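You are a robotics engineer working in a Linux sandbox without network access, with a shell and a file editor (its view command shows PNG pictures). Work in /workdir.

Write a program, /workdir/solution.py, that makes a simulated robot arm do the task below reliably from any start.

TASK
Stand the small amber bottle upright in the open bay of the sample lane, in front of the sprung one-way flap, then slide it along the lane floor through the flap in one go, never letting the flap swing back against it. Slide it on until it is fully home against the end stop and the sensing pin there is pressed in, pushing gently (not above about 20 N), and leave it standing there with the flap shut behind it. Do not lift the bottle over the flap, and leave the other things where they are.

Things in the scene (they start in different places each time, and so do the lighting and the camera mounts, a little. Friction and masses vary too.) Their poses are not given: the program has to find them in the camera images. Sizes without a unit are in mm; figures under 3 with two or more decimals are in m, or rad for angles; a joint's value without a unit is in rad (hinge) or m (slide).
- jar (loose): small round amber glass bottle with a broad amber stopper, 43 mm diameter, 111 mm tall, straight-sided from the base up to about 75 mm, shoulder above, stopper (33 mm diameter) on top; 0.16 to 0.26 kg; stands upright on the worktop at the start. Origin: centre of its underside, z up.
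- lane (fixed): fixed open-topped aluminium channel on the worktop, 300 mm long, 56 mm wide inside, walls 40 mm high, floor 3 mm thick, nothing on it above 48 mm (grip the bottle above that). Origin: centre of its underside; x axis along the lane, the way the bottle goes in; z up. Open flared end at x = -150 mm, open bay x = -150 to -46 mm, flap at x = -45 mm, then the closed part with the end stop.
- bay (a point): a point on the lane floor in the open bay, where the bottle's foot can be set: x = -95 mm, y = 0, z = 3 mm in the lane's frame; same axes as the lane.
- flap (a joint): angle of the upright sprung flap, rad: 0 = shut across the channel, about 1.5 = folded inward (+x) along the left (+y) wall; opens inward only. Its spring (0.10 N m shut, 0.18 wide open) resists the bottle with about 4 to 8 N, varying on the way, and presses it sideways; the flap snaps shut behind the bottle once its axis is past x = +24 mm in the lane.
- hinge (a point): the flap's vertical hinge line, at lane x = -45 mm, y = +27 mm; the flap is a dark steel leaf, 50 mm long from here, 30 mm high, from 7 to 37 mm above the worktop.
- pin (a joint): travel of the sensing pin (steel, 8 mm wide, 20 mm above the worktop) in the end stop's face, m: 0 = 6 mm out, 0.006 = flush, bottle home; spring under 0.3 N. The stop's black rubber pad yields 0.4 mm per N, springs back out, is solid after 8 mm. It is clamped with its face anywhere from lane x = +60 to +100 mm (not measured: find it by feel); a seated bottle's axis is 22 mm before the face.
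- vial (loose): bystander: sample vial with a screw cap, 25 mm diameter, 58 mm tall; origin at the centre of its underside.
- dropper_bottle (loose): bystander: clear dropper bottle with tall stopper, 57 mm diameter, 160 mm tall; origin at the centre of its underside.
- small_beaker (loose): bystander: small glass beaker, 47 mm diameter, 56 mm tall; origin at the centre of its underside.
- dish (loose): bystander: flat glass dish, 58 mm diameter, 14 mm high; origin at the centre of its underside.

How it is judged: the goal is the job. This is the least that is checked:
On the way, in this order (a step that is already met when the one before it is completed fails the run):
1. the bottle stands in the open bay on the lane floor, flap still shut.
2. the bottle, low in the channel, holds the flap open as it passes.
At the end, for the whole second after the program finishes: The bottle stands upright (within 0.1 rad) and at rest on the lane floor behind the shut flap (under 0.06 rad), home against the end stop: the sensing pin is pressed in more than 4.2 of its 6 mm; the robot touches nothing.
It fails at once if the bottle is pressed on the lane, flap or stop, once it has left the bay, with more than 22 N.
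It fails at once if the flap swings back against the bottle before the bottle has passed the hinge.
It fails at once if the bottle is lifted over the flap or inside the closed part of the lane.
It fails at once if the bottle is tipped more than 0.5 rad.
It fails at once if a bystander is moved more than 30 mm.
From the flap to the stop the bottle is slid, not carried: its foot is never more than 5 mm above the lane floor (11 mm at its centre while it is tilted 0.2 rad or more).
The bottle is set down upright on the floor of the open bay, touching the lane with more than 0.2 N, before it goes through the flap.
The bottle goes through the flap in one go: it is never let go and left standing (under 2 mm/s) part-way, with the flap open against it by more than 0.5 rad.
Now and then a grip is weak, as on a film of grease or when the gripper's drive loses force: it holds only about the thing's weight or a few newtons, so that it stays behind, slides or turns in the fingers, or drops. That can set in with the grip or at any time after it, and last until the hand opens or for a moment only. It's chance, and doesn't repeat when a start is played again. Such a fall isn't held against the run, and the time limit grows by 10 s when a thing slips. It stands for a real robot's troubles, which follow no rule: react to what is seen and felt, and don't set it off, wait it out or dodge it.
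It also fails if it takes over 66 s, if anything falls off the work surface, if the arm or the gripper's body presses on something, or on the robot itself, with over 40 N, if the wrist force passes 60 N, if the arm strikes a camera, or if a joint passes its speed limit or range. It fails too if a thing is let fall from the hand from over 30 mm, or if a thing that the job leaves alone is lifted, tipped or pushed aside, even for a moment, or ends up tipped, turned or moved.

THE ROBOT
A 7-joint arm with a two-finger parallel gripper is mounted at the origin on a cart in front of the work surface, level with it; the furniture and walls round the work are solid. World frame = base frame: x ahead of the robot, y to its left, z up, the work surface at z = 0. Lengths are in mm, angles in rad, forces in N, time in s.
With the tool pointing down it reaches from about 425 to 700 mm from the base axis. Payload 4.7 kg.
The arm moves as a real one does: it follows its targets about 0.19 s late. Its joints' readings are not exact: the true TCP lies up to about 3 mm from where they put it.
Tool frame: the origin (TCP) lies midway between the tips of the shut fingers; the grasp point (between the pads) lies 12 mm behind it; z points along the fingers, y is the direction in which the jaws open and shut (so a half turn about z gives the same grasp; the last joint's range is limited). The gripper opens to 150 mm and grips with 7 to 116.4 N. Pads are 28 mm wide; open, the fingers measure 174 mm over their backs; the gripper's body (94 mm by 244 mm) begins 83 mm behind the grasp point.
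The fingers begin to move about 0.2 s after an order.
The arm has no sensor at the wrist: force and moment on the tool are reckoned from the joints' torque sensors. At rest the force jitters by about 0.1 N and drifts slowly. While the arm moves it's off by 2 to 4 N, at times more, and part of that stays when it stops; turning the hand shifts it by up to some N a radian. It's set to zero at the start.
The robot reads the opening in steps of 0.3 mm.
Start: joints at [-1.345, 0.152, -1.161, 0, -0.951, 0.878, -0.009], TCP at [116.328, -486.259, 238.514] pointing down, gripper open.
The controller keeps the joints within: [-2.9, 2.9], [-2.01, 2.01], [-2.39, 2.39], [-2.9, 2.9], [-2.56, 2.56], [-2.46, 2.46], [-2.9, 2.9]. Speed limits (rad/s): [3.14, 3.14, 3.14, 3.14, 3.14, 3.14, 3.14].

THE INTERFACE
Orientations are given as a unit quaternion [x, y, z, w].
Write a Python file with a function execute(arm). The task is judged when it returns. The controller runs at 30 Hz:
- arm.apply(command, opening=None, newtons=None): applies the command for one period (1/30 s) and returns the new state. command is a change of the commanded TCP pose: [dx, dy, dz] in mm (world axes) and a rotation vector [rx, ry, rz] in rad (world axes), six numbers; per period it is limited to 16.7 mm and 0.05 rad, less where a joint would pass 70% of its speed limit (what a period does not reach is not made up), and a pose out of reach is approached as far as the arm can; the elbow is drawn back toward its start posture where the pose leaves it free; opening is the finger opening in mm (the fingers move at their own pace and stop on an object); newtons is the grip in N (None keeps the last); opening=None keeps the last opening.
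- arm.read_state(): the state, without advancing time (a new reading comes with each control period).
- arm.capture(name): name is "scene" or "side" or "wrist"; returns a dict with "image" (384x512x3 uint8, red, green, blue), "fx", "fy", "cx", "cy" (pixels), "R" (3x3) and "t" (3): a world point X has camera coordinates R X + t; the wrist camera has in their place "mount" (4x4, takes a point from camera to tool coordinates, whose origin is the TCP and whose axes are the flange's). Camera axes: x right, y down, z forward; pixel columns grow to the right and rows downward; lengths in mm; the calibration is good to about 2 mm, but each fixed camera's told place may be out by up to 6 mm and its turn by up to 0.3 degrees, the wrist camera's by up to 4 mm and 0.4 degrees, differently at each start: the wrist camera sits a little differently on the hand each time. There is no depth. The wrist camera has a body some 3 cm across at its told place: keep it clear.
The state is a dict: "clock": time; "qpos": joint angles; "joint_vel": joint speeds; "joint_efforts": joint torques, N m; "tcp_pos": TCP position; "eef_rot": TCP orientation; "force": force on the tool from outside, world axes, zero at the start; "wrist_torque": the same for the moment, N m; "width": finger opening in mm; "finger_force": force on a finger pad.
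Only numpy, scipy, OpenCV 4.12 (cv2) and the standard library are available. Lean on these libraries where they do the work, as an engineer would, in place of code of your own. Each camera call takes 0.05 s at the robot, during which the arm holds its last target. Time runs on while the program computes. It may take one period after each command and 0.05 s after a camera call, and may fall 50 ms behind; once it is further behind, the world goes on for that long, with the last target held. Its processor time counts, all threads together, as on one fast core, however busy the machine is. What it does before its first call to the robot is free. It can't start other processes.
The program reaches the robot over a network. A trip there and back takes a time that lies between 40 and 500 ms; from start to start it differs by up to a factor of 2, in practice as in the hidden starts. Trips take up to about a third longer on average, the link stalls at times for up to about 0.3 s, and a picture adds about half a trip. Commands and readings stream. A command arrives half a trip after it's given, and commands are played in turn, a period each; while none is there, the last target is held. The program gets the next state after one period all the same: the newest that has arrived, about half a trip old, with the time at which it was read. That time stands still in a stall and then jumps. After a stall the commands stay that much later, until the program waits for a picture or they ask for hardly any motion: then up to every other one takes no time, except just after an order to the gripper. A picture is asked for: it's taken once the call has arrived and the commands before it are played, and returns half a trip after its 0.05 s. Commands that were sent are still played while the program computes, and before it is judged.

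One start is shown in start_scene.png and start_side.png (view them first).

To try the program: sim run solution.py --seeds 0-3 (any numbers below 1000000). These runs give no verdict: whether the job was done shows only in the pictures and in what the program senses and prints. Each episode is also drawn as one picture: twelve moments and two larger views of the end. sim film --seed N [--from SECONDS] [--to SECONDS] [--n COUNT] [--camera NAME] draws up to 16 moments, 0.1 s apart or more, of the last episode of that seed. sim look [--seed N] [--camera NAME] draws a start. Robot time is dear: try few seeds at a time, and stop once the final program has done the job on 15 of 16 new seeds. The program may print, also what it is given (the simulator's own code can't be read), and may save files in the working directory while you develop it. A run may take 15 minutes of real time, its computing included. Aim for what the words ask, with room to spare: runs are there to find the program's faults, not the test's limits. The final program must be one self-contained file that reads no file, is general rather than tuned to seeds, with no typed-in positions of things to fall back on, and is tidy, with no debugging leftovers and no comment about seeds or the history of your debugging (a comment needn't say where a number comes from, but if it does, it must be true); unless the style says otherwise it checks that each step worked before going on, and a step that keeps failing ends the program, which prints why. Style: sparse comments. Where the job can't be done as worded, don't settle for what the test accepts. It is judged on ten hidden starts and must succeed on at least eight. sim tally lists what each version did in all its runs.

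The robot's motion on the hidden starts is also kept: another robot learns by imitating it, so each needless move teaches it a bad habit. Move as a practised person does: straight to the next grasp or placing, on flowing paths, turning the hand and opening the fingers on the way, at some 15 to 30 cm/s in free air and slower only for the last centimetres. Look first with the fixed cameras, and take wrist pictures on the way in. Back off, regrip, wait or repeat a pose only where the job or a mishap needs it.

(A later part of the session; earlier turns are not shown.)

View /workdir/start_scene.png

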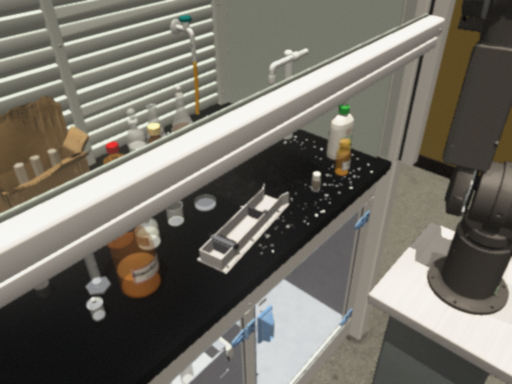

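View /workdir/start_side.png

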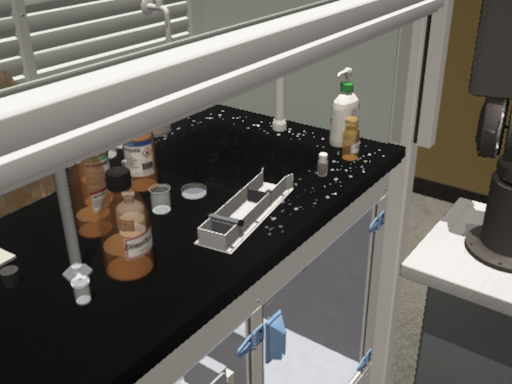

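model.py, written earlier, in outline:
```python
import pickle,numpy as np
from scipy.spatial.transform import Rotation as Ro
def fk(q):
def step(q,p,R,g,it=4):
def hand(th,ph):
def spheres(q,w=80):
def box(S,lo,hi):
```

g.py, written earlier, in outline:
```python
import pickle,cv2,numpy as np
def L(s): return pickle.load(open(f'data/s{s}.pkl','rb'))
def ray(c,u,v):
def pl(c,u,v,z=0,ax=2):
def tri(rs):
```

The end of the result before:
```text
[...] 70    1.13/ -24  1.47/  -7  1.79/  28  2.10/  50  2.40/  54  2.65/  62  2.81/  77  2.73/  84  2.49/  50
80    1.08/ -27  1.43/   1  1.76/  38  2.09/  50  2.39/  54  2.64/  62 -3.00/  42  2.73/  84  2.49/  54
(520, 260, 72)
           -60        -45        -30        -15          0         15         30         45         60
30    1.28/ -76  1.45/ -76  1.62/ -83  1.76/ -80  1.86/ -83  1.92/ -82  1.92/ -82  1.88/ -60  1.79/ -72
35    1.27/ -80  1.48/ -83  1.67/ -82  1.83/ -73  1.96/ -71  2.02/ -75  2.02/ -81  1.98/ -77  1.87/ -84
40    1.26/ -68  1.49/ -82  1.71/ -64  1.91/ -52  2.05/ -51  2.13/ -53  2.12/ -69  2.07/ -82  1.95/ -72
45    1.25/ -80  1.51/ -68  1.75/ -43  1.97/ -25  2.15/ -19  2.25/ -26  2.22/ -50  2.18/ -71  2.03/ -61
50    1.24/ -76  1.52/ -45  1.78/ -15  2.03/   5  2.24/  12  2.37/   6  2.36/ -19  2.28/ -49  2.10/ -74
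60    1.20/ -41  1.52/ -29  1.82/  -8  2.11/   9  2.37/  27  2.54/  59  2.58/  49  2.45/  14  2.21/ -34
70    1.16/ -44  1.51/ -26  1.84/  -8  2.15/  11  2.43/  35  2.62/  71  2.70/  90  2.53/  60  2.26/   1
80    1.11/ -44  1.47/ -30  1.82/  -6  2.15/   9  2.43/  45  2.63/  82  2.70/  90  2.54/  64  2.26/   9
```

```bash
cd /workdir; cat > probe3.py <<'E'
import numpy as np, pickle
from scipy.spatial.transform import Rotation as Ro
def hand(th,ph):
    th,ph=np.radians([th,ph]);z=np.array([np.sin(th)*np.cos(ph),np.sin(th)*np.sin(ph),-np.cos(th)]);y=np.array([-np.sin(ph),np.cos(ph),0]);return Ro.from_matrix(np.c_[np.cross(y,z),y,z])
def pose(v):
    r,a,z,T,D=v;return np.array([r*np.cos(np.radians(a)),r*np.sin(np.radians(a)),z]),hand(T,a+D)
def execute(arm):
    log=[];pics=[]
    A=np.array([500,-76.546,238.5,0,0]);p,R=pose(A)
    for B,n in[([440,-85,110,35,0],60),([440,-85,70,45,0],45),([480,-85,70,55,0],45)]:
        t=np.linspace(0,1,n+1)[1:]
        for k in list(3*t*t-2*t**3)+[1]*20:
            p1,R1=pose(A+(B-A)*k);c=np.r_[p1-p,(R1*R.inv()).as_rotvec()];p,R=p1,R1
            s=arm.apply(c,opening=80);log.append((c,s))
            if np.linalg.norm(s['force'])>20: print('force',s);pickle.dump((log,pics),open('data/kin2.pkl','wb'));return
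        A=np.array(B,float)
        print(s['clock'],s['qpos'].round(3),s['tcp_pos'].round(1),p.round(1),(Ro.from_quat(s['eef_rot'])*R.inv()).as_rotvec().round(3),s['force'].round(1))
    pickle.dump((log,pics),open('data/kin2.pkl','wb'))
E
sim run probe3.py --seeds 0; cat > k2.py <<'E'
from model import *
log,_=pickle.load(open('data/kin2.pkl','rb'))
q=Q0.copy();p,R=fk(q)[:2];o=[]
for c,s in log:
    p=p+c[:3];R=Ro.from_rotvec(c[3:]).as_matrix()@R;q=step(q,p,R,.004);o.append((q,p))
for i in range(12,len(log),6):print(i,log[i][1]['qpos'],o[i-12][0][[2,4,5]],log[i][1]['tcp_pos']-o[i-12][1],log[i][1]['force'],log[i][1]['width'])
E
python3 k2.py
```

```text
seed 0: ran (8.35 s)
  peaks (forces smoothed over 0.04 s; joint_speed as a share of its limit): {'wrist_N': 4.44, 'joint_speed': 0.5}
  printed:
    2.6333 [-1.511 -0.669 -2.275  0.019 -0.858  0.069 -0.034] [  38.3 -438.1  109.9] [  38.3 -438.3  110. ] [0.001 0.    0.   ] [ 0.8 -0.7 -4.1]
    4.7917 [-1.611 -0.573 -2.382  0.167 -1.282 -0.725 -0.236] [  37.1 -438.5   70.2] [  38.3 -438.3   70. ] [-0.001  0.004  0.001] [ 0.6 -3.8 -3.2]
    6.9667 [-1.49  -0.337 -2.385  0.006 -1.414 -1.244 -0.009] [  43.8 -468.2   64.7] [  41.8 -478.2   70. ] [ 0.037  0.005 -0.003] [ 1.  -2.4 -4.3]
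seed 0 drawn, picture: /workdir/pics/film_14_0.png
1 run
12 [-1.347  0.134 -1.194  0.004 -0.954  0.851 -0.009] [-1.162 -0.951  0.877] [ 0.251  2.819 -6.14 ] [-0.445 -2.371  2.647] 126.133
18 [-1.357  0.072 -1.28   0.003 -0.951  0.787 -0.009] [-1.208 -0.951  0.841] [-2.958  4.87  -9.008] [ 0.712 -2.257  1.112] 84.175
24 [-1.374 -0.016 -1.405  0.003 -0.946  0.697 -0.01 ] [-1.308 -0.948  0.762] [ -5.651   8.36  -11.918] [0.441 0.348 2.178] 80.031
30 [-1.393 -0.12  -1.55   0.003 -0.936  0.589 -0.011] [-1.445 -0.941  0.657] [ -6.682   9.076 -13.041] [ 2.468 -0.376  0.897] 80.031
36 [-1.416 -0.237 -1.712  0.003 -0.921  0.471 -0.013] [-1.604 -0.929  0.538] [ -7.603   9.677 -13.928] [ 1.145 -0.432  0.668] 80.031
42 [-1.44  -0.357 -1.873  0.003 -0.904  0.357 -0.016] [-1.769 -0.913  0.418] [ -8.127   9.911 -13.99 ] [ 0.749 -0.36  -1.876] 80.031
48 [-1.464 -0.469 -2.021  0.006 -0.886  0.255 -0.02 ] [-1.928 -0.896  0.304] [ -7.328   9.768 -13.171] [ 0.735 -0.917 -0.548] 80.031
54 [-1.485 -0.568 -2.148  0.01  -0.872  0.169 -0.025] [-2.069 -0.881  0.205] [ -5.995   9.342 -11.945] [ 2.024 -2.321 -2.235] 80.031
60 [-1.499 -0.633 -2.229  0.013 -0.865  0.114 -0.03 ] [-2.182 -0.869  0.128] [-3.679  7.908 -8.576] [ 2.603 -0.929 -2.84 ] 80.031
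66 [-1.507 -0.664 -2.267  0.017 -0.86   0.08  -0.033] [-2.254 -0.862  0.079] [-0.964  3.043 -2.617] [ 1.197 -0.486 -3.962] 80.031
72 [-1.51  -0.669 -2.273  0.019 -0.858  0.071 -0.034] [-2.274 -0.859  0.066] [-0.076  0.646  0.079] [ 0.445 -0.403 -4.332] 80.031
78 [-1.511 -0.669 -2.274  0.019 -0.858  0.069 -0.034] [-2.275 -0.859  0.067] [-0.165  0.2    0.199] [ 0.813 -0.709 -4.188] 80.031
84 [-1.511 -0.669 -2.275  0.019 -0.858  0.068 -0.034] [-2.275 -0.858  0.067] [-0.147  0.051  0.252] [ 0.892 -0.624 -4.291] 80.031
90 [-1.511 -0.673 -2.281  0.02  -0.857  0.062 -0.034] [-2.275 -0.857  0.068] [-0.119 -0.167 -0.468] [ 1.129 -0.801 -3.822] 80.031
96 [-1.512 -0.687 -2.304  0.022 -0.857  0.037 -0.037] [-2.285 -0.854  0.062] [-0.093 -0.29  -2.685] [ 2.078 -2.568 -3.256] 80.031
102 [-1.515 -0.704 -2.336  0.026 -0.868 -0.02  -0.042] [-2.317 -0.847  0.038] [ 0.009 -1.957 -2.775] [ 0.499 -2.889 -1.614] 80.031
108 [-1.52  -0.708 -2.364  0.033 -0.932 -0.143 -0.052] [-2.363 -0.835  0.003] [ 0.038 -1.997 -3.147] [-0.698 -1.754 -2.701] 80.031
114 [-1.53  -0.684 -2.375  0.048 -1.036 -0.318 -0.071] [-2.39  -0.845 -0.062] [ 0.068 -2.654 -2.035] [ 0.301 -3.464 -2.826] 80.031
120 [-1.549 -0.644 -2.38   0.075 -1.142 -0.496 -0.108] [-2.39  -0.938 -0.217] [ 0.093 -2.649 -0.938] [-0.439 -2.599 -1.799] 80.031
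126 [-1.583 -0.601 -2.382  0.128 -1.232 -0.649 -0.178] [-2.39  -1.044 -0.391] [-0.065 -2.409  0.388] [ 0.571 -1.899 -2.425] 80.031
132 [-1.606 -0.582 -2.382  0.162 -1.27  -0.711 -0.225] [-2.39  -1.132 -0.531] [-0.417 -2.094  2.48 ] [ 0.907 -3.278 -3.581] 80.031
138 [-1.611 -0.575 -2.382  0.17  -1.28  -0.723 -0.235] [-2.39  -1.187 -0.609] [-0.347 -0.893  1.507] [ 1.271 -3.583 -2.952] 80.031
144 [-1.611 -0.573 -2.382  0.167 -1.282 -0.725 -0.236] [-2.39  -1.214 -0.641] [-1.37  -0.237  0.499] [ 0.626 -3.755 -3.227] 80.031
150 [-1.612 -0.573 -2.382  0.169 -1.283 -0.726 -0.238] [-2.39  -1.226 -0.656] [-0.971 -0.104  0.298] [ 0.333 -3.434 -3.781] 80.031
156 [-1.63  -0.563 -2.382  0.203 -1.296 -0.75  -0.28 ] [-2.39  -1.232 -0.663] [ 0.512 -1.416  0.616] [-1.411 -4.354 -2.831] 80.031
162 [-1.716 -0.524 -2.385  0.339 -1.358 -0.841 -0.465] [-2.39  -1.226 -0.67 ] [-0.534 -1.749 -1.228] [ 2.44  -2.22  -3.752] 80.031
168 [-1.663 -0.508 -2.386  0.269 -1.356 -0.878 -0.354] [-2.39  -1.199 -0.672] [-0.846  2.923 -4.683] [-0.097 -3.982 -3.775] 80.031
174 [-1.534 -0.482 -2.386  0.082 -1.348 -0.938 -0.1  ] [-2.39  -1.141 -0.635] [ 2.185  6.01  -6.442] [-0.098 -3.136 -4.449] 80.031
180 [-1.499 -0.433 -2.385  0.034 -1.372 -1.046 -0.034] [-2.39  -1.08  -0.584] [ 5.004  5.674 -5.535] [ 1.249 -2.419 -3.682] 80.031
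186 [-1.491 -0.385 -2.385  0.022 -1.394 -1.146 -0.017] [-2.39  -1.037 -0.545] [ 4.793  6.597 -5.547] [ 1.638 -2.799 -4.89 ] 80.031
192 [-1.49  -0.35  -2.385  0.017 -1.409 -1.215 -0.013] [-2.39  -1.011 -0.519] [ 4.095  8.056 -5.515] [ 1.989 -2.937 -4.525] 80.031
198 [-1.49  -0.339 -2.385  0.01  -1.413 -1.239 -0.01 ] [-2.39  -0.99  -0.499] [ 2.551  9.876 -5.193] [ 1.631 -3.098 -3.948] 80.031
204 [-1.49  -0.337 -2.385  0.007 -1.414 -1.243 -0.009] [-2.39  -0.972 -0.485] [ 2.019 10.003 -5.002] [ 1.354 -2.38  -4.274] 80.031
```

```bash
cd /workdir; cat > probe4.py <<'E'
import numpy as np, pickle
from scipy.spatial.transform import Rotation as Ro
def hand(th,ph):
    th,ph=np.radians([th,ph]);z=np.array([np.sin(th)*np.cos(ph),np.sin(th)*np.sin(ph),-np.cos(th)]);y=np.array([-np.sin(ph),np.cos(ph),0]);return Ro.from_matrix(np.c_[np.cross(y,z),y,z])
def pose(v):
    r,a,z,T,D=v;return Ro.from_euler('z',a,degrees=True).apply([r,4.61,z]),hand(T,a+D)
def execute(arm):
    log=[];pics=[]
    A=np.array([499.96,-77.074,238.514,0,.528]);p,R=pose(A)
    for B,n in[([370,-65,110,30,0],50),([365,-35,90,35,0],35),([365,-10,85,37,0],35),([390,10,85,42,0],35),([400,30,85,42,0],35),([400,72,100,40,0],45),([560,72,250,55,0],45),([560,72,330,55,0],25),([560,79,330,55,0],25)]:
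        t=np.linspace(0,1,n+1)[1:]
        for k in list(3*t*t-2*t**3)+[1]*15:
            p1,R1=pose(A+(B-A)*k);c=np.r_[p1-p,(R1*R.inv()).as_rotvec()];p,R=p1,R1
            s=arm.apply(c,opening=80);log.append((c,s))
            if np.linalg.norm(s['force'])>20: print('force',s);pickle.dump((log,pics),open('data/kin3.pkl','wb'));return
        A=np.array(B,float)
        pics.append(({n:arm.capture(n) for n in('scene','side','wrist')},arm.read_state()))
        print(s['clock'],arm.read_state()['clock'],s['qpos'].round(3),s['tcp_pos'].round(1),p.round(1),(Ro.from_quat(s['eef_rot'])*R.inv()).as_rotvec().round(3),s['force'].round(1))
    pickle.dump((log,pics),open('data/kin3.pkl','wb'))
E
sim run probe4.py --seeds 1; python3 - <<'E'
import pickle,cv2,numpy as np
log,pics=pickle.load(open('data/kin3.pkl','rb'))
w=[p['wrist']['image'][...,::-1] for p,s in pics]
cv2.imwrite('pics/k.png',np.vstack([np.hstack(w[i:i+3]) for i in(0,3,6)]))
cv2.imwrite('pics/k2.png',np.vstack([np.hstack([cv2.resize(p[n]['image'][:300,192:,::-1],None,fx=2,fy=2,interpolation=2) for p,s in pics[1:4]]) for n in('scene','side')]))
E
```

View /workdir/pics/k.png

View /workdir/pics/k2.png

```text
seed 1: ran (21.82 s)
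  peaks (forces smoothed over 0.04 s; joint_speed as a share of its limit): {'wrist_N': 4.28, 'joint_speed': 0.32}
  printed:
    2.125 2.675 [-1.135e+00 -8.340e-01 -2.290e+00  1.000e-03 -1.004e+00  1.600e-01
     -0.000e+00] [ 160.4 -332.9  109.8] [ 160.5 -333.4  110. ] [ 0.003  0.    -0.   ] [-1.   3.   5.3]
    4.3417 4.9 [-6.100e-01 -8.950e-01 -2.374e+00 -1.000e-03 -1.183e+00 -1.330e-01
     -1.000e-03] [ 301.9 -205.5   90.5] [ 301.6 -205.6   90. ] [-0.002 -0.     0.002] [-1.2  6.1  3.6]
    6.5667 7.125 [-0.175 -0.864 -2.379 -0.    -1.316 -0.336  0.   ] [360.2 -59.   85. ] [360.3 -58.8  85. ] [ 0.     0.    -0.001] [-2.4  6.9  4.4]
    8.7917 9.35 [ 1.760e-01 -7.530e-01 -2.382e+00  0.000e+00 -1.429e+00 -6.490e-01
     -1.000e-03] [383.1  72.8  85. ] [383.3  72.3  85. ] [-0.     0.     0.002] [-3.2  7.1  5.7]
    11.0167 11.575 [ 0.524 -0.712 -2.368  0.    -1.402 -0.65  -0.   ] [344.  204.3  84.8] [344.1 204.   85. ] [ 0.    -0.001  0.001] [-1.6  7.   4.3]
    13.575 14.1333 [ 1.257e+00 -6.860e-01 -2.294e+00  0.000e+00 -1.431e+00 -5.960e-01
     -1.000e-03] [119.3 382.2 100.2] [119.2 381.8 100. ] [ 0.001 -0.001  0.   ] [-2.7  7.3  6.2]
    16.1333 16.6917 [ 1.257 -0.516 -2.035  0.    -1.057 -0.4    0.   ] [169.5 536.5 254.8] [168.7 534.  250. ] [ 0.006 -0.002 -0.   ] [-6.1  3.9  5.4]
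    18.025 18.5833 [ 1.257 -0.57  -1.908  0.    -0.963 -0.12   0.   ] [168.4 534.4 330.7] [168.7 534.  330. ] [ 0.001 -0.     0.   ] [-6.   6.6  4.2]
    19.9167 20.475 [ 1.381e+00 -5.950e-01 -1.941e+00 -1.000e-03 -8.690e-01 -3.400e-02
     -0.000e+00] [101.3 550.8 330. ] [102.3 550.6 330. ] [-0.    -0.001  0.003] [-6.7  3.3  4.6]
seed 1 drawn, picture: /workdir/pics/film_15_1.png
1 run
```

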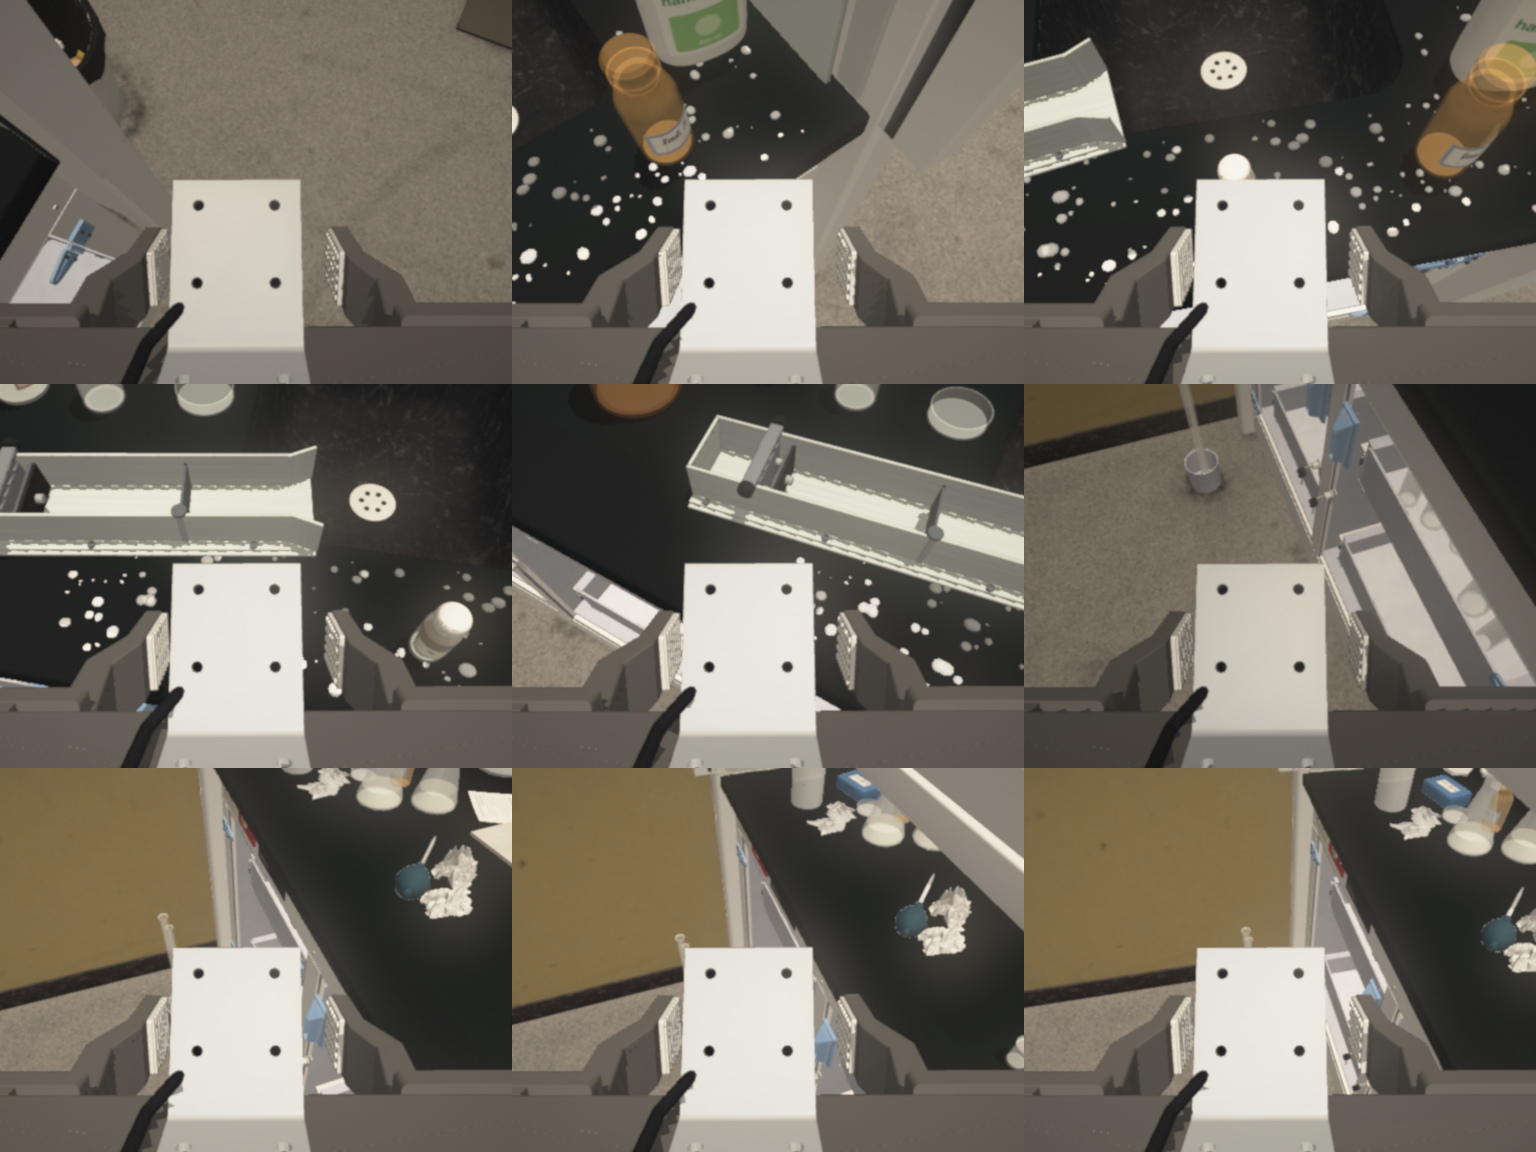

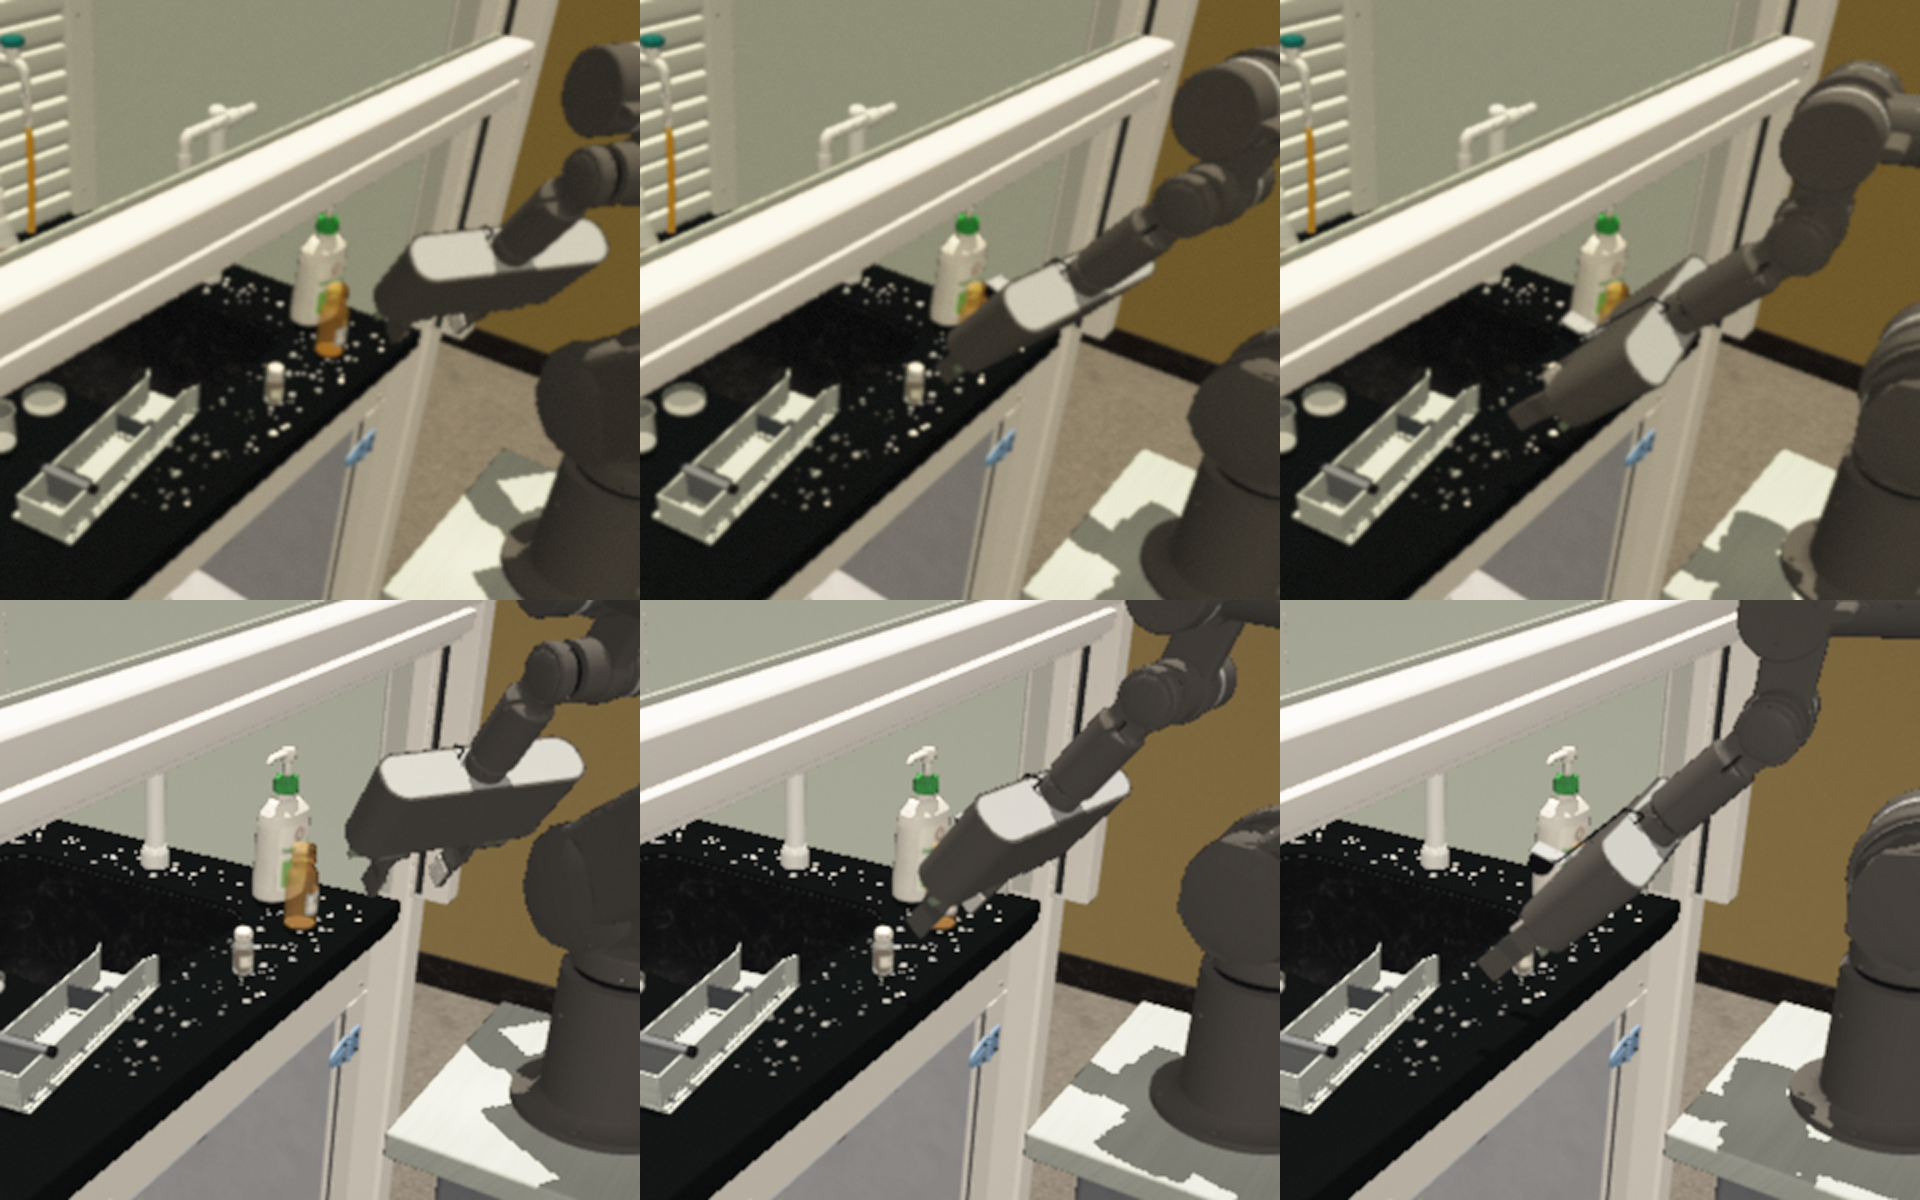

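```bash
cd /workdir; cat >> g.py <<'E'
from scipy.spatial.transform import Rotation as Ro
def wc(c,s):
    R=Ro.from_quat(s['eef_rot']).as_matrix();Rc=R@c['mount'][:3,:3];o=s['tcp_pos']+R@c['mount'][:3,3];return dict(c,R=Rc.T,t=-Rc.T@o)
E
cat > m2.py <<'E'
from g import *
from model import fk
np.set_printoptions(precision=1)
log,pics=pickle.load(open('data/kin3.pkl','rb'))
W=[wc(p['wrist'],s) for p,s in pics];print({k:v for k,v in pics[0][0]['wrist'].items() if k!='image'})
print('drain',tri([ray(W[2],199,70),ray(W[3],372,118)]))
print('sink',pl(W[2],110,133),pl(W[2],340,97),pl(W[2],378,50),pl(W[3],480,185),pl(W[3],255,30))
print('post',pl(W[1],357,122),pl(W[1],318,83),pl(W[1],378,138),'soap',pl(W[1],185,65),pl(W[1],232,35))
for x in(280,300,320):print(x,[pl(W[7],*p,x,0) for p in[(400,62),(508,160),(420,25),(508,98)]])
print(-W[7]['R'].T@W[7]['t'])
print('hinge',tri([ray(W[3],179,127),ray(W[4],424,149)]))
o=[]
for i,n in[(3,'scene'),(3,'side'),(2,'scene')]:
    c=pics[i][0][n];p,R,P,J=fk(pics[i][1]['qpos']);im=cv2.resize(c['image'][...,::-1],None,fx=3,fy=3,interpolation=2);a=np.linspace(0,6.3,30)[:,None]
    def dr(X):cv2.polylines(im,[((proj(c,X)+.5)*3).astype('i4')],False,(0,255,0))
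    for C,r,w in[(P[4],48,48),(P[5],30,45)]:
        for s in(1,-1):dr(C+s*w*R[:,1]+r*(np.cos(a)*R[:,0]+np.sin(a)*R[:,2]))
    for z in(-215,-300):dr(p+z*R[:,2]+25*(np.cos(a)*R[:,0]+np.sin(a)*R[:,1]))
    for z in(-95,-205):dr(p+np.array([[30,122,z],[-30,122,z],[-30,-122,z],[30,-122,z],[30,122,z]])@R.T)
    o.append(im[:750,900:])
cv2.imwrite('pics/k2.png',np.hstack(o))
cv2.imwrite('pics/k.png',np.vstack([cv2.resize(W[i]['image'][20:220,:,::-1],None,fx=3.5,fy=3.5,interpolation=2) for i in(3,4)]))
for i in range(100,260,4):s=log[i][1];print(i,s['clock'],s['force'],(s['wrist_torque']*10),s['joint_efforts'][0].round(2),round(np.cross(s['tcp_pos']/1000,s['force'])[2]+s['wrist_torque'][2],2),s['joint_vel'][0].round(2))
E
python3 m2.py
```

View /workdir/pics/k.png

View /workdir/pics/k2.png

```text
{'fx': 419.5320679712781, 'fy': 419.5320679712781, 'cx': 253.81914119966942, 'cy': 193.7795484478464, 'mount': array([[  -0. ,    1. ,    0.3,  -81.7],
       [  -1. ,   -0. ,   -0. ,   -1. ],
       [  -0. ,   -0.3,    1. , -202.3],
       [   0. ,    0. ,    0. ,    1. ]])}
drain [ 700.1  -41.8 -186.8]
sink [496.8  33.9   0. ] [ 498.3 -158.4    0. ] [ 540.8 -204.2    0. ] [496.4 -89.2   0. ] [634.8 115.    0. ]
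post [ 355.8 -348.2    0. ] [ 404.  -345.3    0. ] [ 334.7 -352.7    0. ] soap [ 484.6 -262.     0. ] [ 488.1 -313.5    0. ]
280 [array([280. , 599.7, 378.6]), array([280. , 511. , 382.9]), array([280. , 592.9, 404.4]), array([280. , 526.2, 405.3])]
300 [array([300. , 624. , 360.2]), array([300. , 523.3, 365.1]), array([300. , 616.3, 389.5]), array([300. , 540.5, 390.6])]
320 [array([320. , 648.3, 341.8]), array([320. , 535.5, 347.3]), array([320. , 639.7, 374.7]), array([320. , 554.9, 375.8])]
[132.7 420.8 513.9]
hinge [480.7 144.   42.4]
100 3.875 [-1.   5.5  5. ] [10.9  8.8 -0.5] 2.75 1.32 0.53
104 4.0083 [-1.8  5.4  4.3] [10.1  9.9 -0.7] 1.8 1.16 0.23
108 4.1417 [-0.8  6.2  3.6] [10.   8.9 -1.4] 2.43 1.57 0.03
112 4.275 [-0.8  5.9  3.6] [10.1  9.  -1.3] 2.06 1.47 -0.0
116 4.9667 [-1.4  5.7  3.6] [10.   9.1 -1. ] -5.79 1.34 -0.0
120 5.1 [-1.2  6.3  3.6] [10.2  9.3 -1.2] -2.82 1.52 0.0
124 5.2333 [-1.3  6.8  4.6] [10.9  9.3 -1.7] 3.45 1.62 0.04
128 5.3667 [-2.2  4.2  5.9] [ 9.5 10.6 -2.3] 5.64 0.61 0.34
132 5.5 [-0.6  5.2  4.7] [ 9.6  9.5 -0.5] 3.68 1.47 0.42
136 5.6333 [-1.7  4.5  5.4] [ 8.5 11.4 -0.8] 3.67 1.11 0.52
140 5.7667 [-0.7  4.3  5.6] [ 7.9 10.7 -1.3] 3.24 1.24 0.54
144 5.9 [-1.9  7.1  4.8] [ 8.8 11.7 -1.7] 2.48 2.08 0.51
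148 6.025 [-0.4  5.2  4.5] [ 7.  11.  -1.8] 2.64 1.62 0.45
152 6.1667 [-2.4  5.3  4.8] [ 6.6 12.8 -1.4] 2.45 1.58 0.38
156 6.3 [-3.   9.   4.2] [ 8.6 13.  -0.9] 1.48 2.97 0.1
160 6.4333 [-3.2  6.9  4.7] [ 6.8 13.4 -2.2] 2.58 2.09 0.02
164 6.5667 [-2.4  6.9  4.4] [ 6.9 12.7 -2.2] 2.56 2.12 0.0
168 7.2583 [-2.4  6.8  4.6] [ 7.  12.7 -2.4] 3.58 2.06 -0.0
172 7.3917 [-2.6  5.8  5.1] [ 6.4 12.9 -2.3] 3.19 1.73 0.05
176 7.525 [-3.7  6.2  5.5] [ 6.9 14.1 -2. ] 3.24 1.86 0.12
180 7.6583 [-1.6  3.5  4.6] [ 4.  12.  -3.4] 3.9 0.88 0.31
184 7.7917 [-0.6  5.4  5.4] [ 5.4 12.3 -3.3] 3.13 1.66 0.39
188 7.925 [-2.4  4.8  4.7] [ 4.1 13.4 -2. ] 3.05 1.6 0.43
192 8.0583 [-2.5  7.4  5.6] [ 5.2 13.8 -2.8] 2.39 2.56 0.43
196 8.1917 [-1.1  7.3  5.2] [ 4.5 13.2 -2.9] 2.25 2.56 0.38
200 8.325 [-1.4  6.   5.5] [ 3.  13.6 -2.2] 2.39 2.14 0.31
204 8.4583 [-3.1  6.9  4.7] [ 3.3 14.5 -2.4] 1.93 2.62 0.23
208 8.5917 [-2.9  6.6  5.6] [ 3.2 14.9 -2.6] 2.56 2.49 0.03
212 8.725 [-3.1  6.8  5.5] [ 3.1 15.  -2.7] 1.76 2.57 -0.0
216 9.4083 [-3.3  7.   6. ] [ 3.3 15.1 -2.9] -4.92 2.64 -0.0
220 9.55 [-3.2  7.   5.7] [ 3.4 15.3 -2.9] -3.25 2.63 -0.0
224 9.6833 [-2.6  6.8  6.1] [ 3.3 14.7 -3.1] 2.95 2.48 0.04
228 9.8167 [-3.5  4.8  6. ] [ 1.4 15.5 -4. ] 3.08 1.71 0.25
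232 9.95 [-2.4  4.8  3.8] [ 0.8 13.3 -2.8] 3.13 1.75 0.36
236 10.0833 [-0.6  5.7  5.6] [ 1.  13.  -3.1] 3.03 1.87 0.42
240 10.2167 [-0.9  5.2  3.4] [-0.3 12.  -2.6] 2.88 1.76 0.43
244 10.35 [-2.3  5.7  5.7] [-0.3 13.5 -2.8] 2.5 2.13 0.41
248 10.4833 [-1.1  8.2  7.1] [ 1.  13.1 -4. ] 2.07 2.68 0.34
252 10.6167 [-1.6  6.5  3.4] [-1.2 12.2 -3.1] 2.23 2.26 0.27
256 10.75 [-1.9  6.3  4.6] [-1.4 12.1 -2.4] 1.17 2.31 0.03
```

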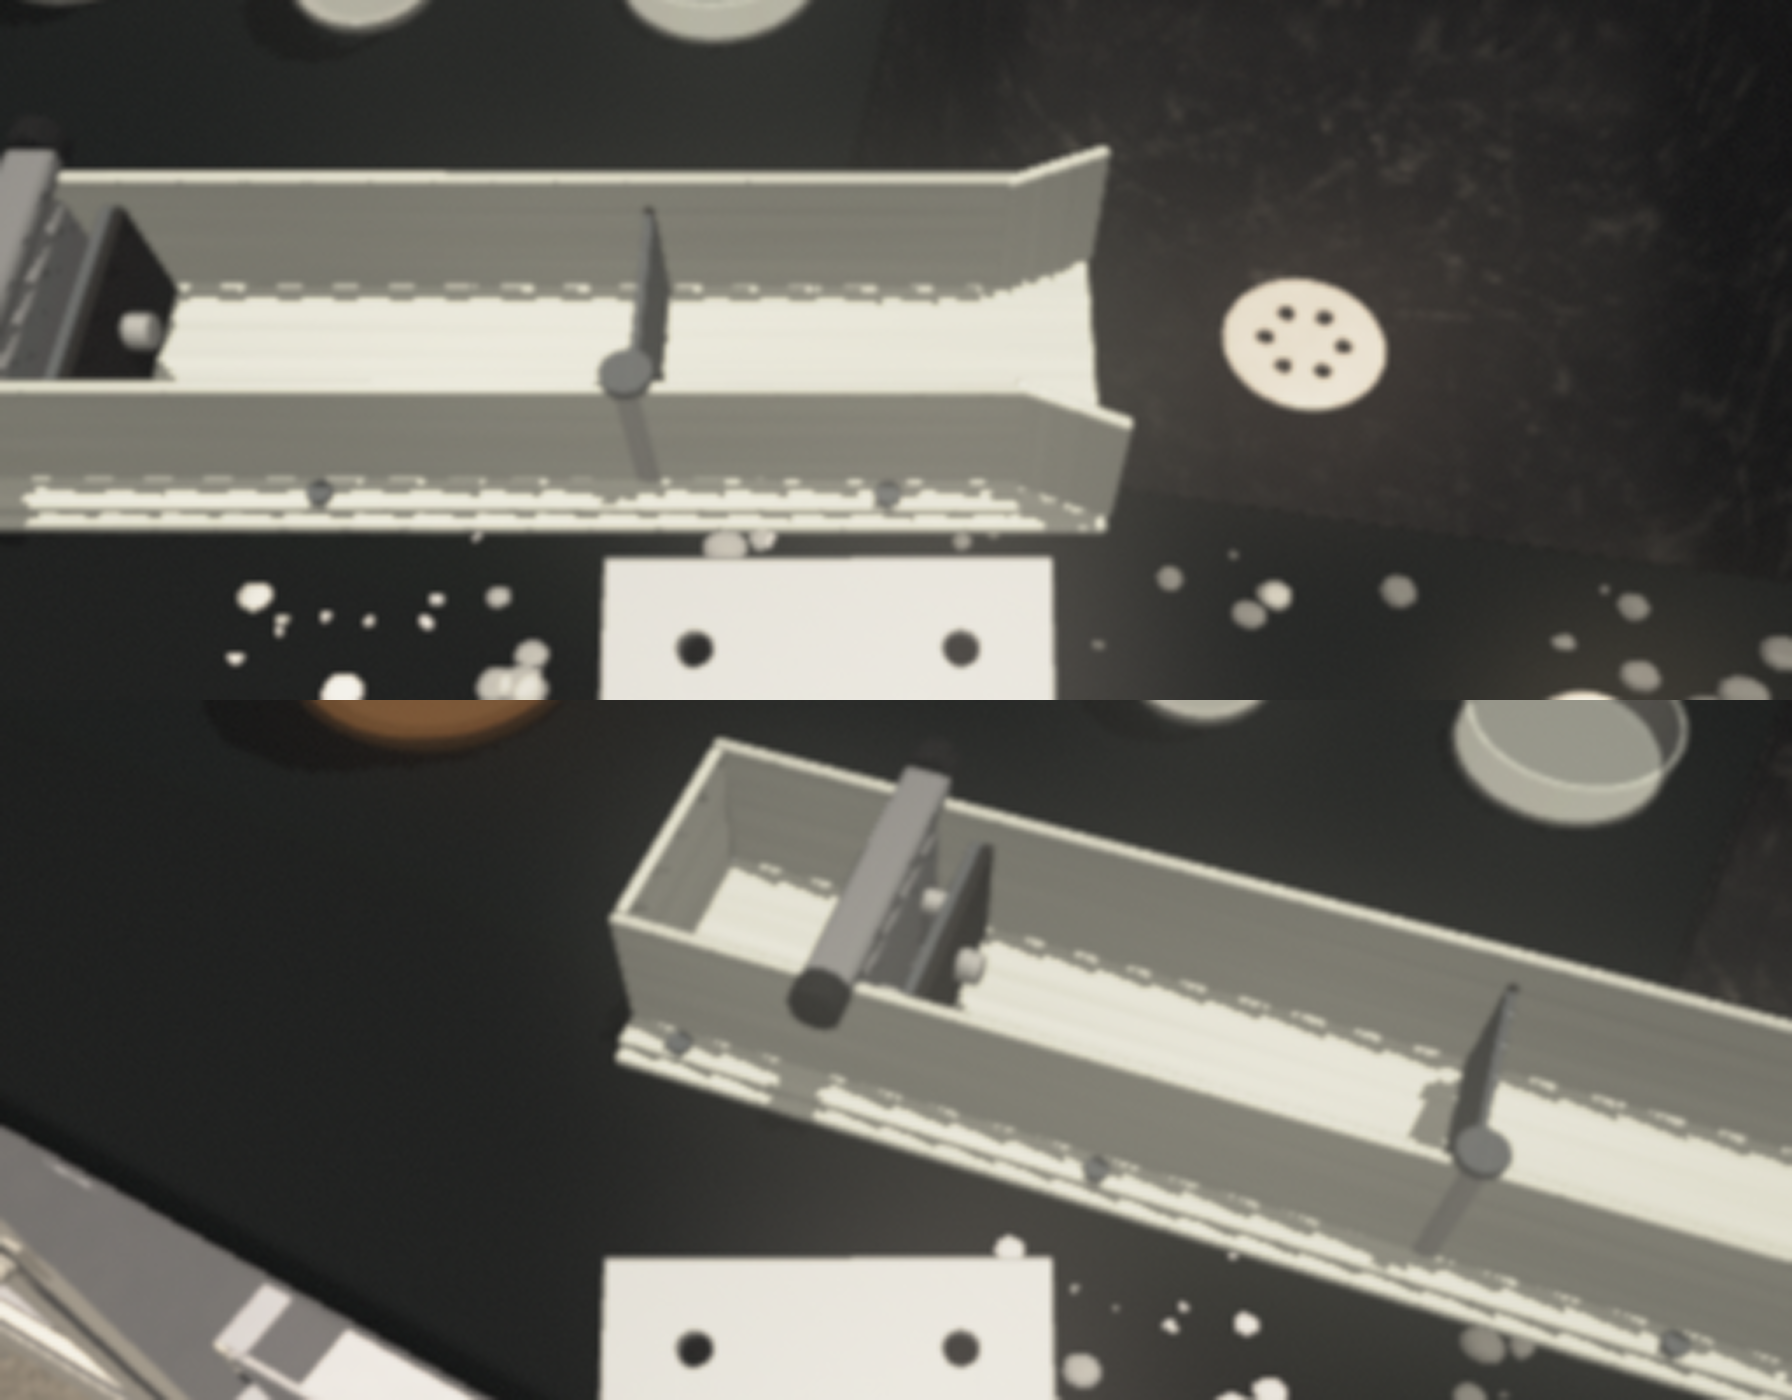

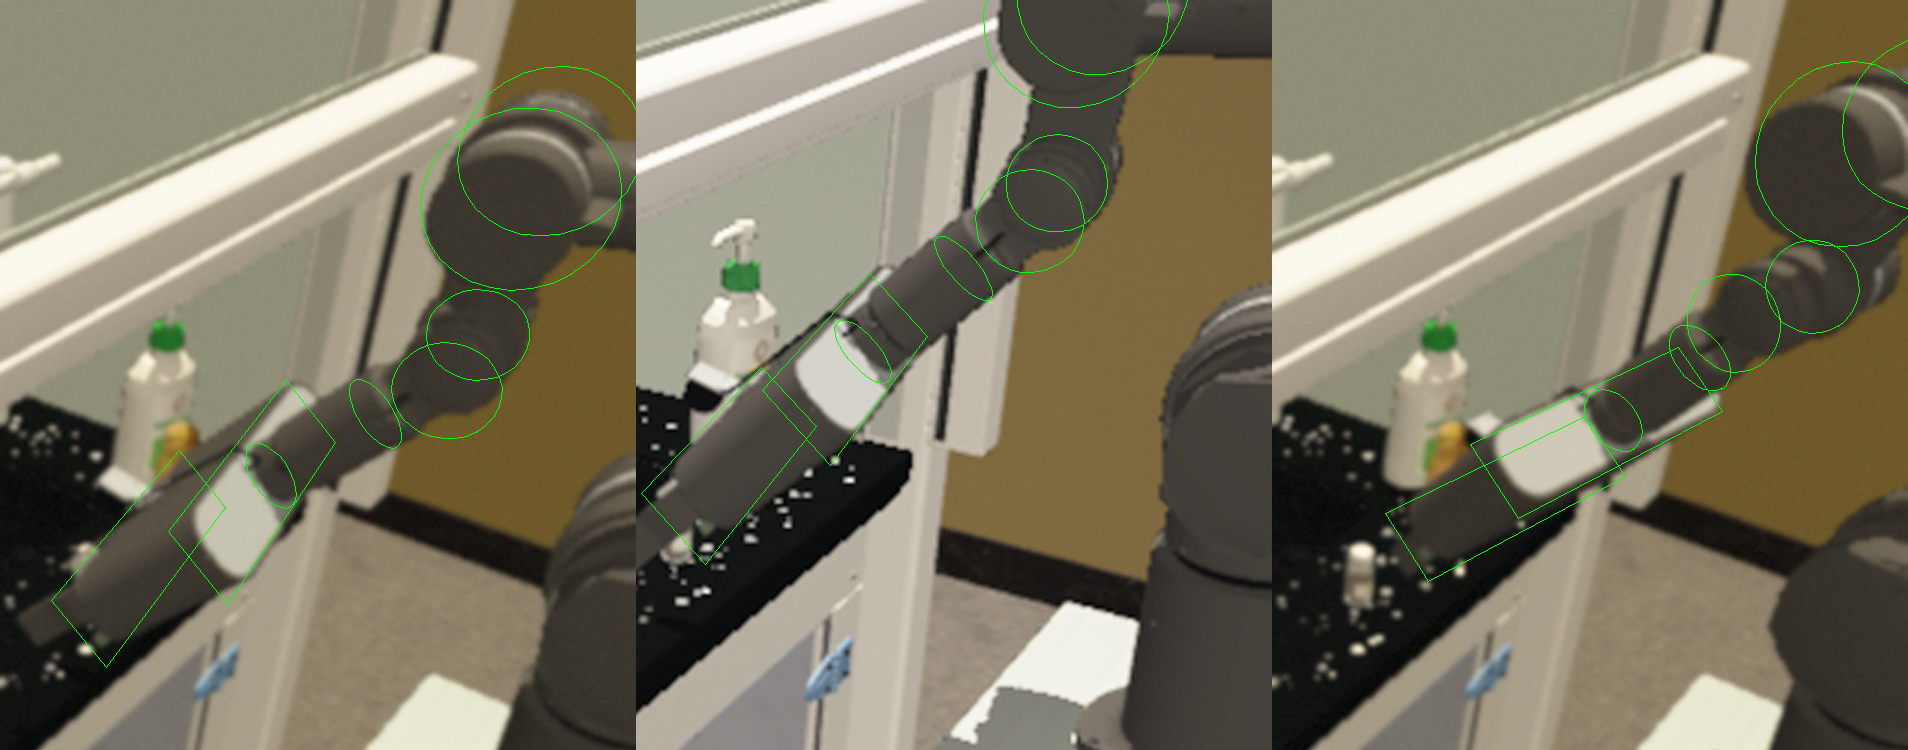

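```bash
cd /workdir; cat > m3.py <<'E'
from g import *
log,pics=pickle.load(open('data/kin3.pkl','rb'))
W=[wc(p['wrist'],s) for p,s in pics]
f=lambda u,v:((u+.5)/3.5-.5,((v%700)+.5)/3.5-.5+20)
P=lambda u,v,z:pl(W[3+(v>700)],*f(u,v),z)
a,b,c,d=P(100,177,40),P(1000,178,40),P(100,387,40),P(1000,388,40)
ex=(a-b+c-d);ex/=np.linalg.norm(ex);ey=np.cross([0,0,1],ex);m=(a+b+c+d)/4;h=P(625,371,46);o=m+ex*((h-m)@ex+45);o[2]=0
print(o,np.degrees(np.arctan2(ex[1],ex[0])))
for n,p in dict(farout=(500,172,40),farin=(500,183,40),nearout=(500,393,40),nearin=(100,380,40),hinge=(625,371,46),flare0=(1015,173,40),flare1=(1108,147,40),nflare0=(1025,393,40),nflare1=(1133,425,40),nflareb=(1104,531,0),floorend=(1092,330,3),flange=(500,532,0),padtop=(120,206,37),pin=(155,330,20),endfar=(718,738,40),endnear=(610,918,40),flangeend=(617,1061,0),bar1=(948,778,48),bar2=(906,767,48),pin2=(980,966,20),pad2=(992,847,37),hinge2=(1482,1152,46),knob=(820,1000,48)).items():
    X=P(*p)-o;print(n,np.array([X@ex,X@ey,X[2]]))
cv2.imwrite('pics/k.png',np.hstack([cv2.resize(W[1]['image'][20:190,60:220,::-1],None,fx=5,fy=5,interpolation=2),cv2.resize(W[2]['image'][20:190,352:,::-1],None,fx=5,fy=5,interpolation=2)]))
E
python3 m3.py
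```

View /workdir/pics/k.png

```text
[499.6 192.7   0. ] 100.01123541124794
farout [-10.7 -30.6  40. ]
farin [-11.1 -27.3  40. ]
nearout [-18.2  30.4  40. ]
nearin [65.5 27.2 40. ]
hinge [-45.   29.2  46. ]
flare0 [-127.4  -30.5   40. ]
flare1 [-149.   -38.4   40. ]
nflare0 [-127.1   30.2   40. ]
nflare1 [-148.9   38.2   40. ]
nflareb [-148.1   39.9    0. ]
floorend [-148.4  -15.2    3. ]
flange [-10.   40.3   0. ]
padtop [ 74.9 -23.2  37. ]
pin [69.6 -1.5 20. ]
endfar [147.5 -31.4  40. ]
endnear [147.9  28.8  40. ]
flangeend [148.7  38.8   0. ]
bar1 [ 88.8 -29.5  48. ]
bar2 [ 99.  -29.5  48. ]
pin2 [70.7 -3.  20. ]
pad2 [ 75.5 -23.4  37. ]
hinge2 [-43.3  29.2  46. ]
knob [93.  40.2 48. ]
```

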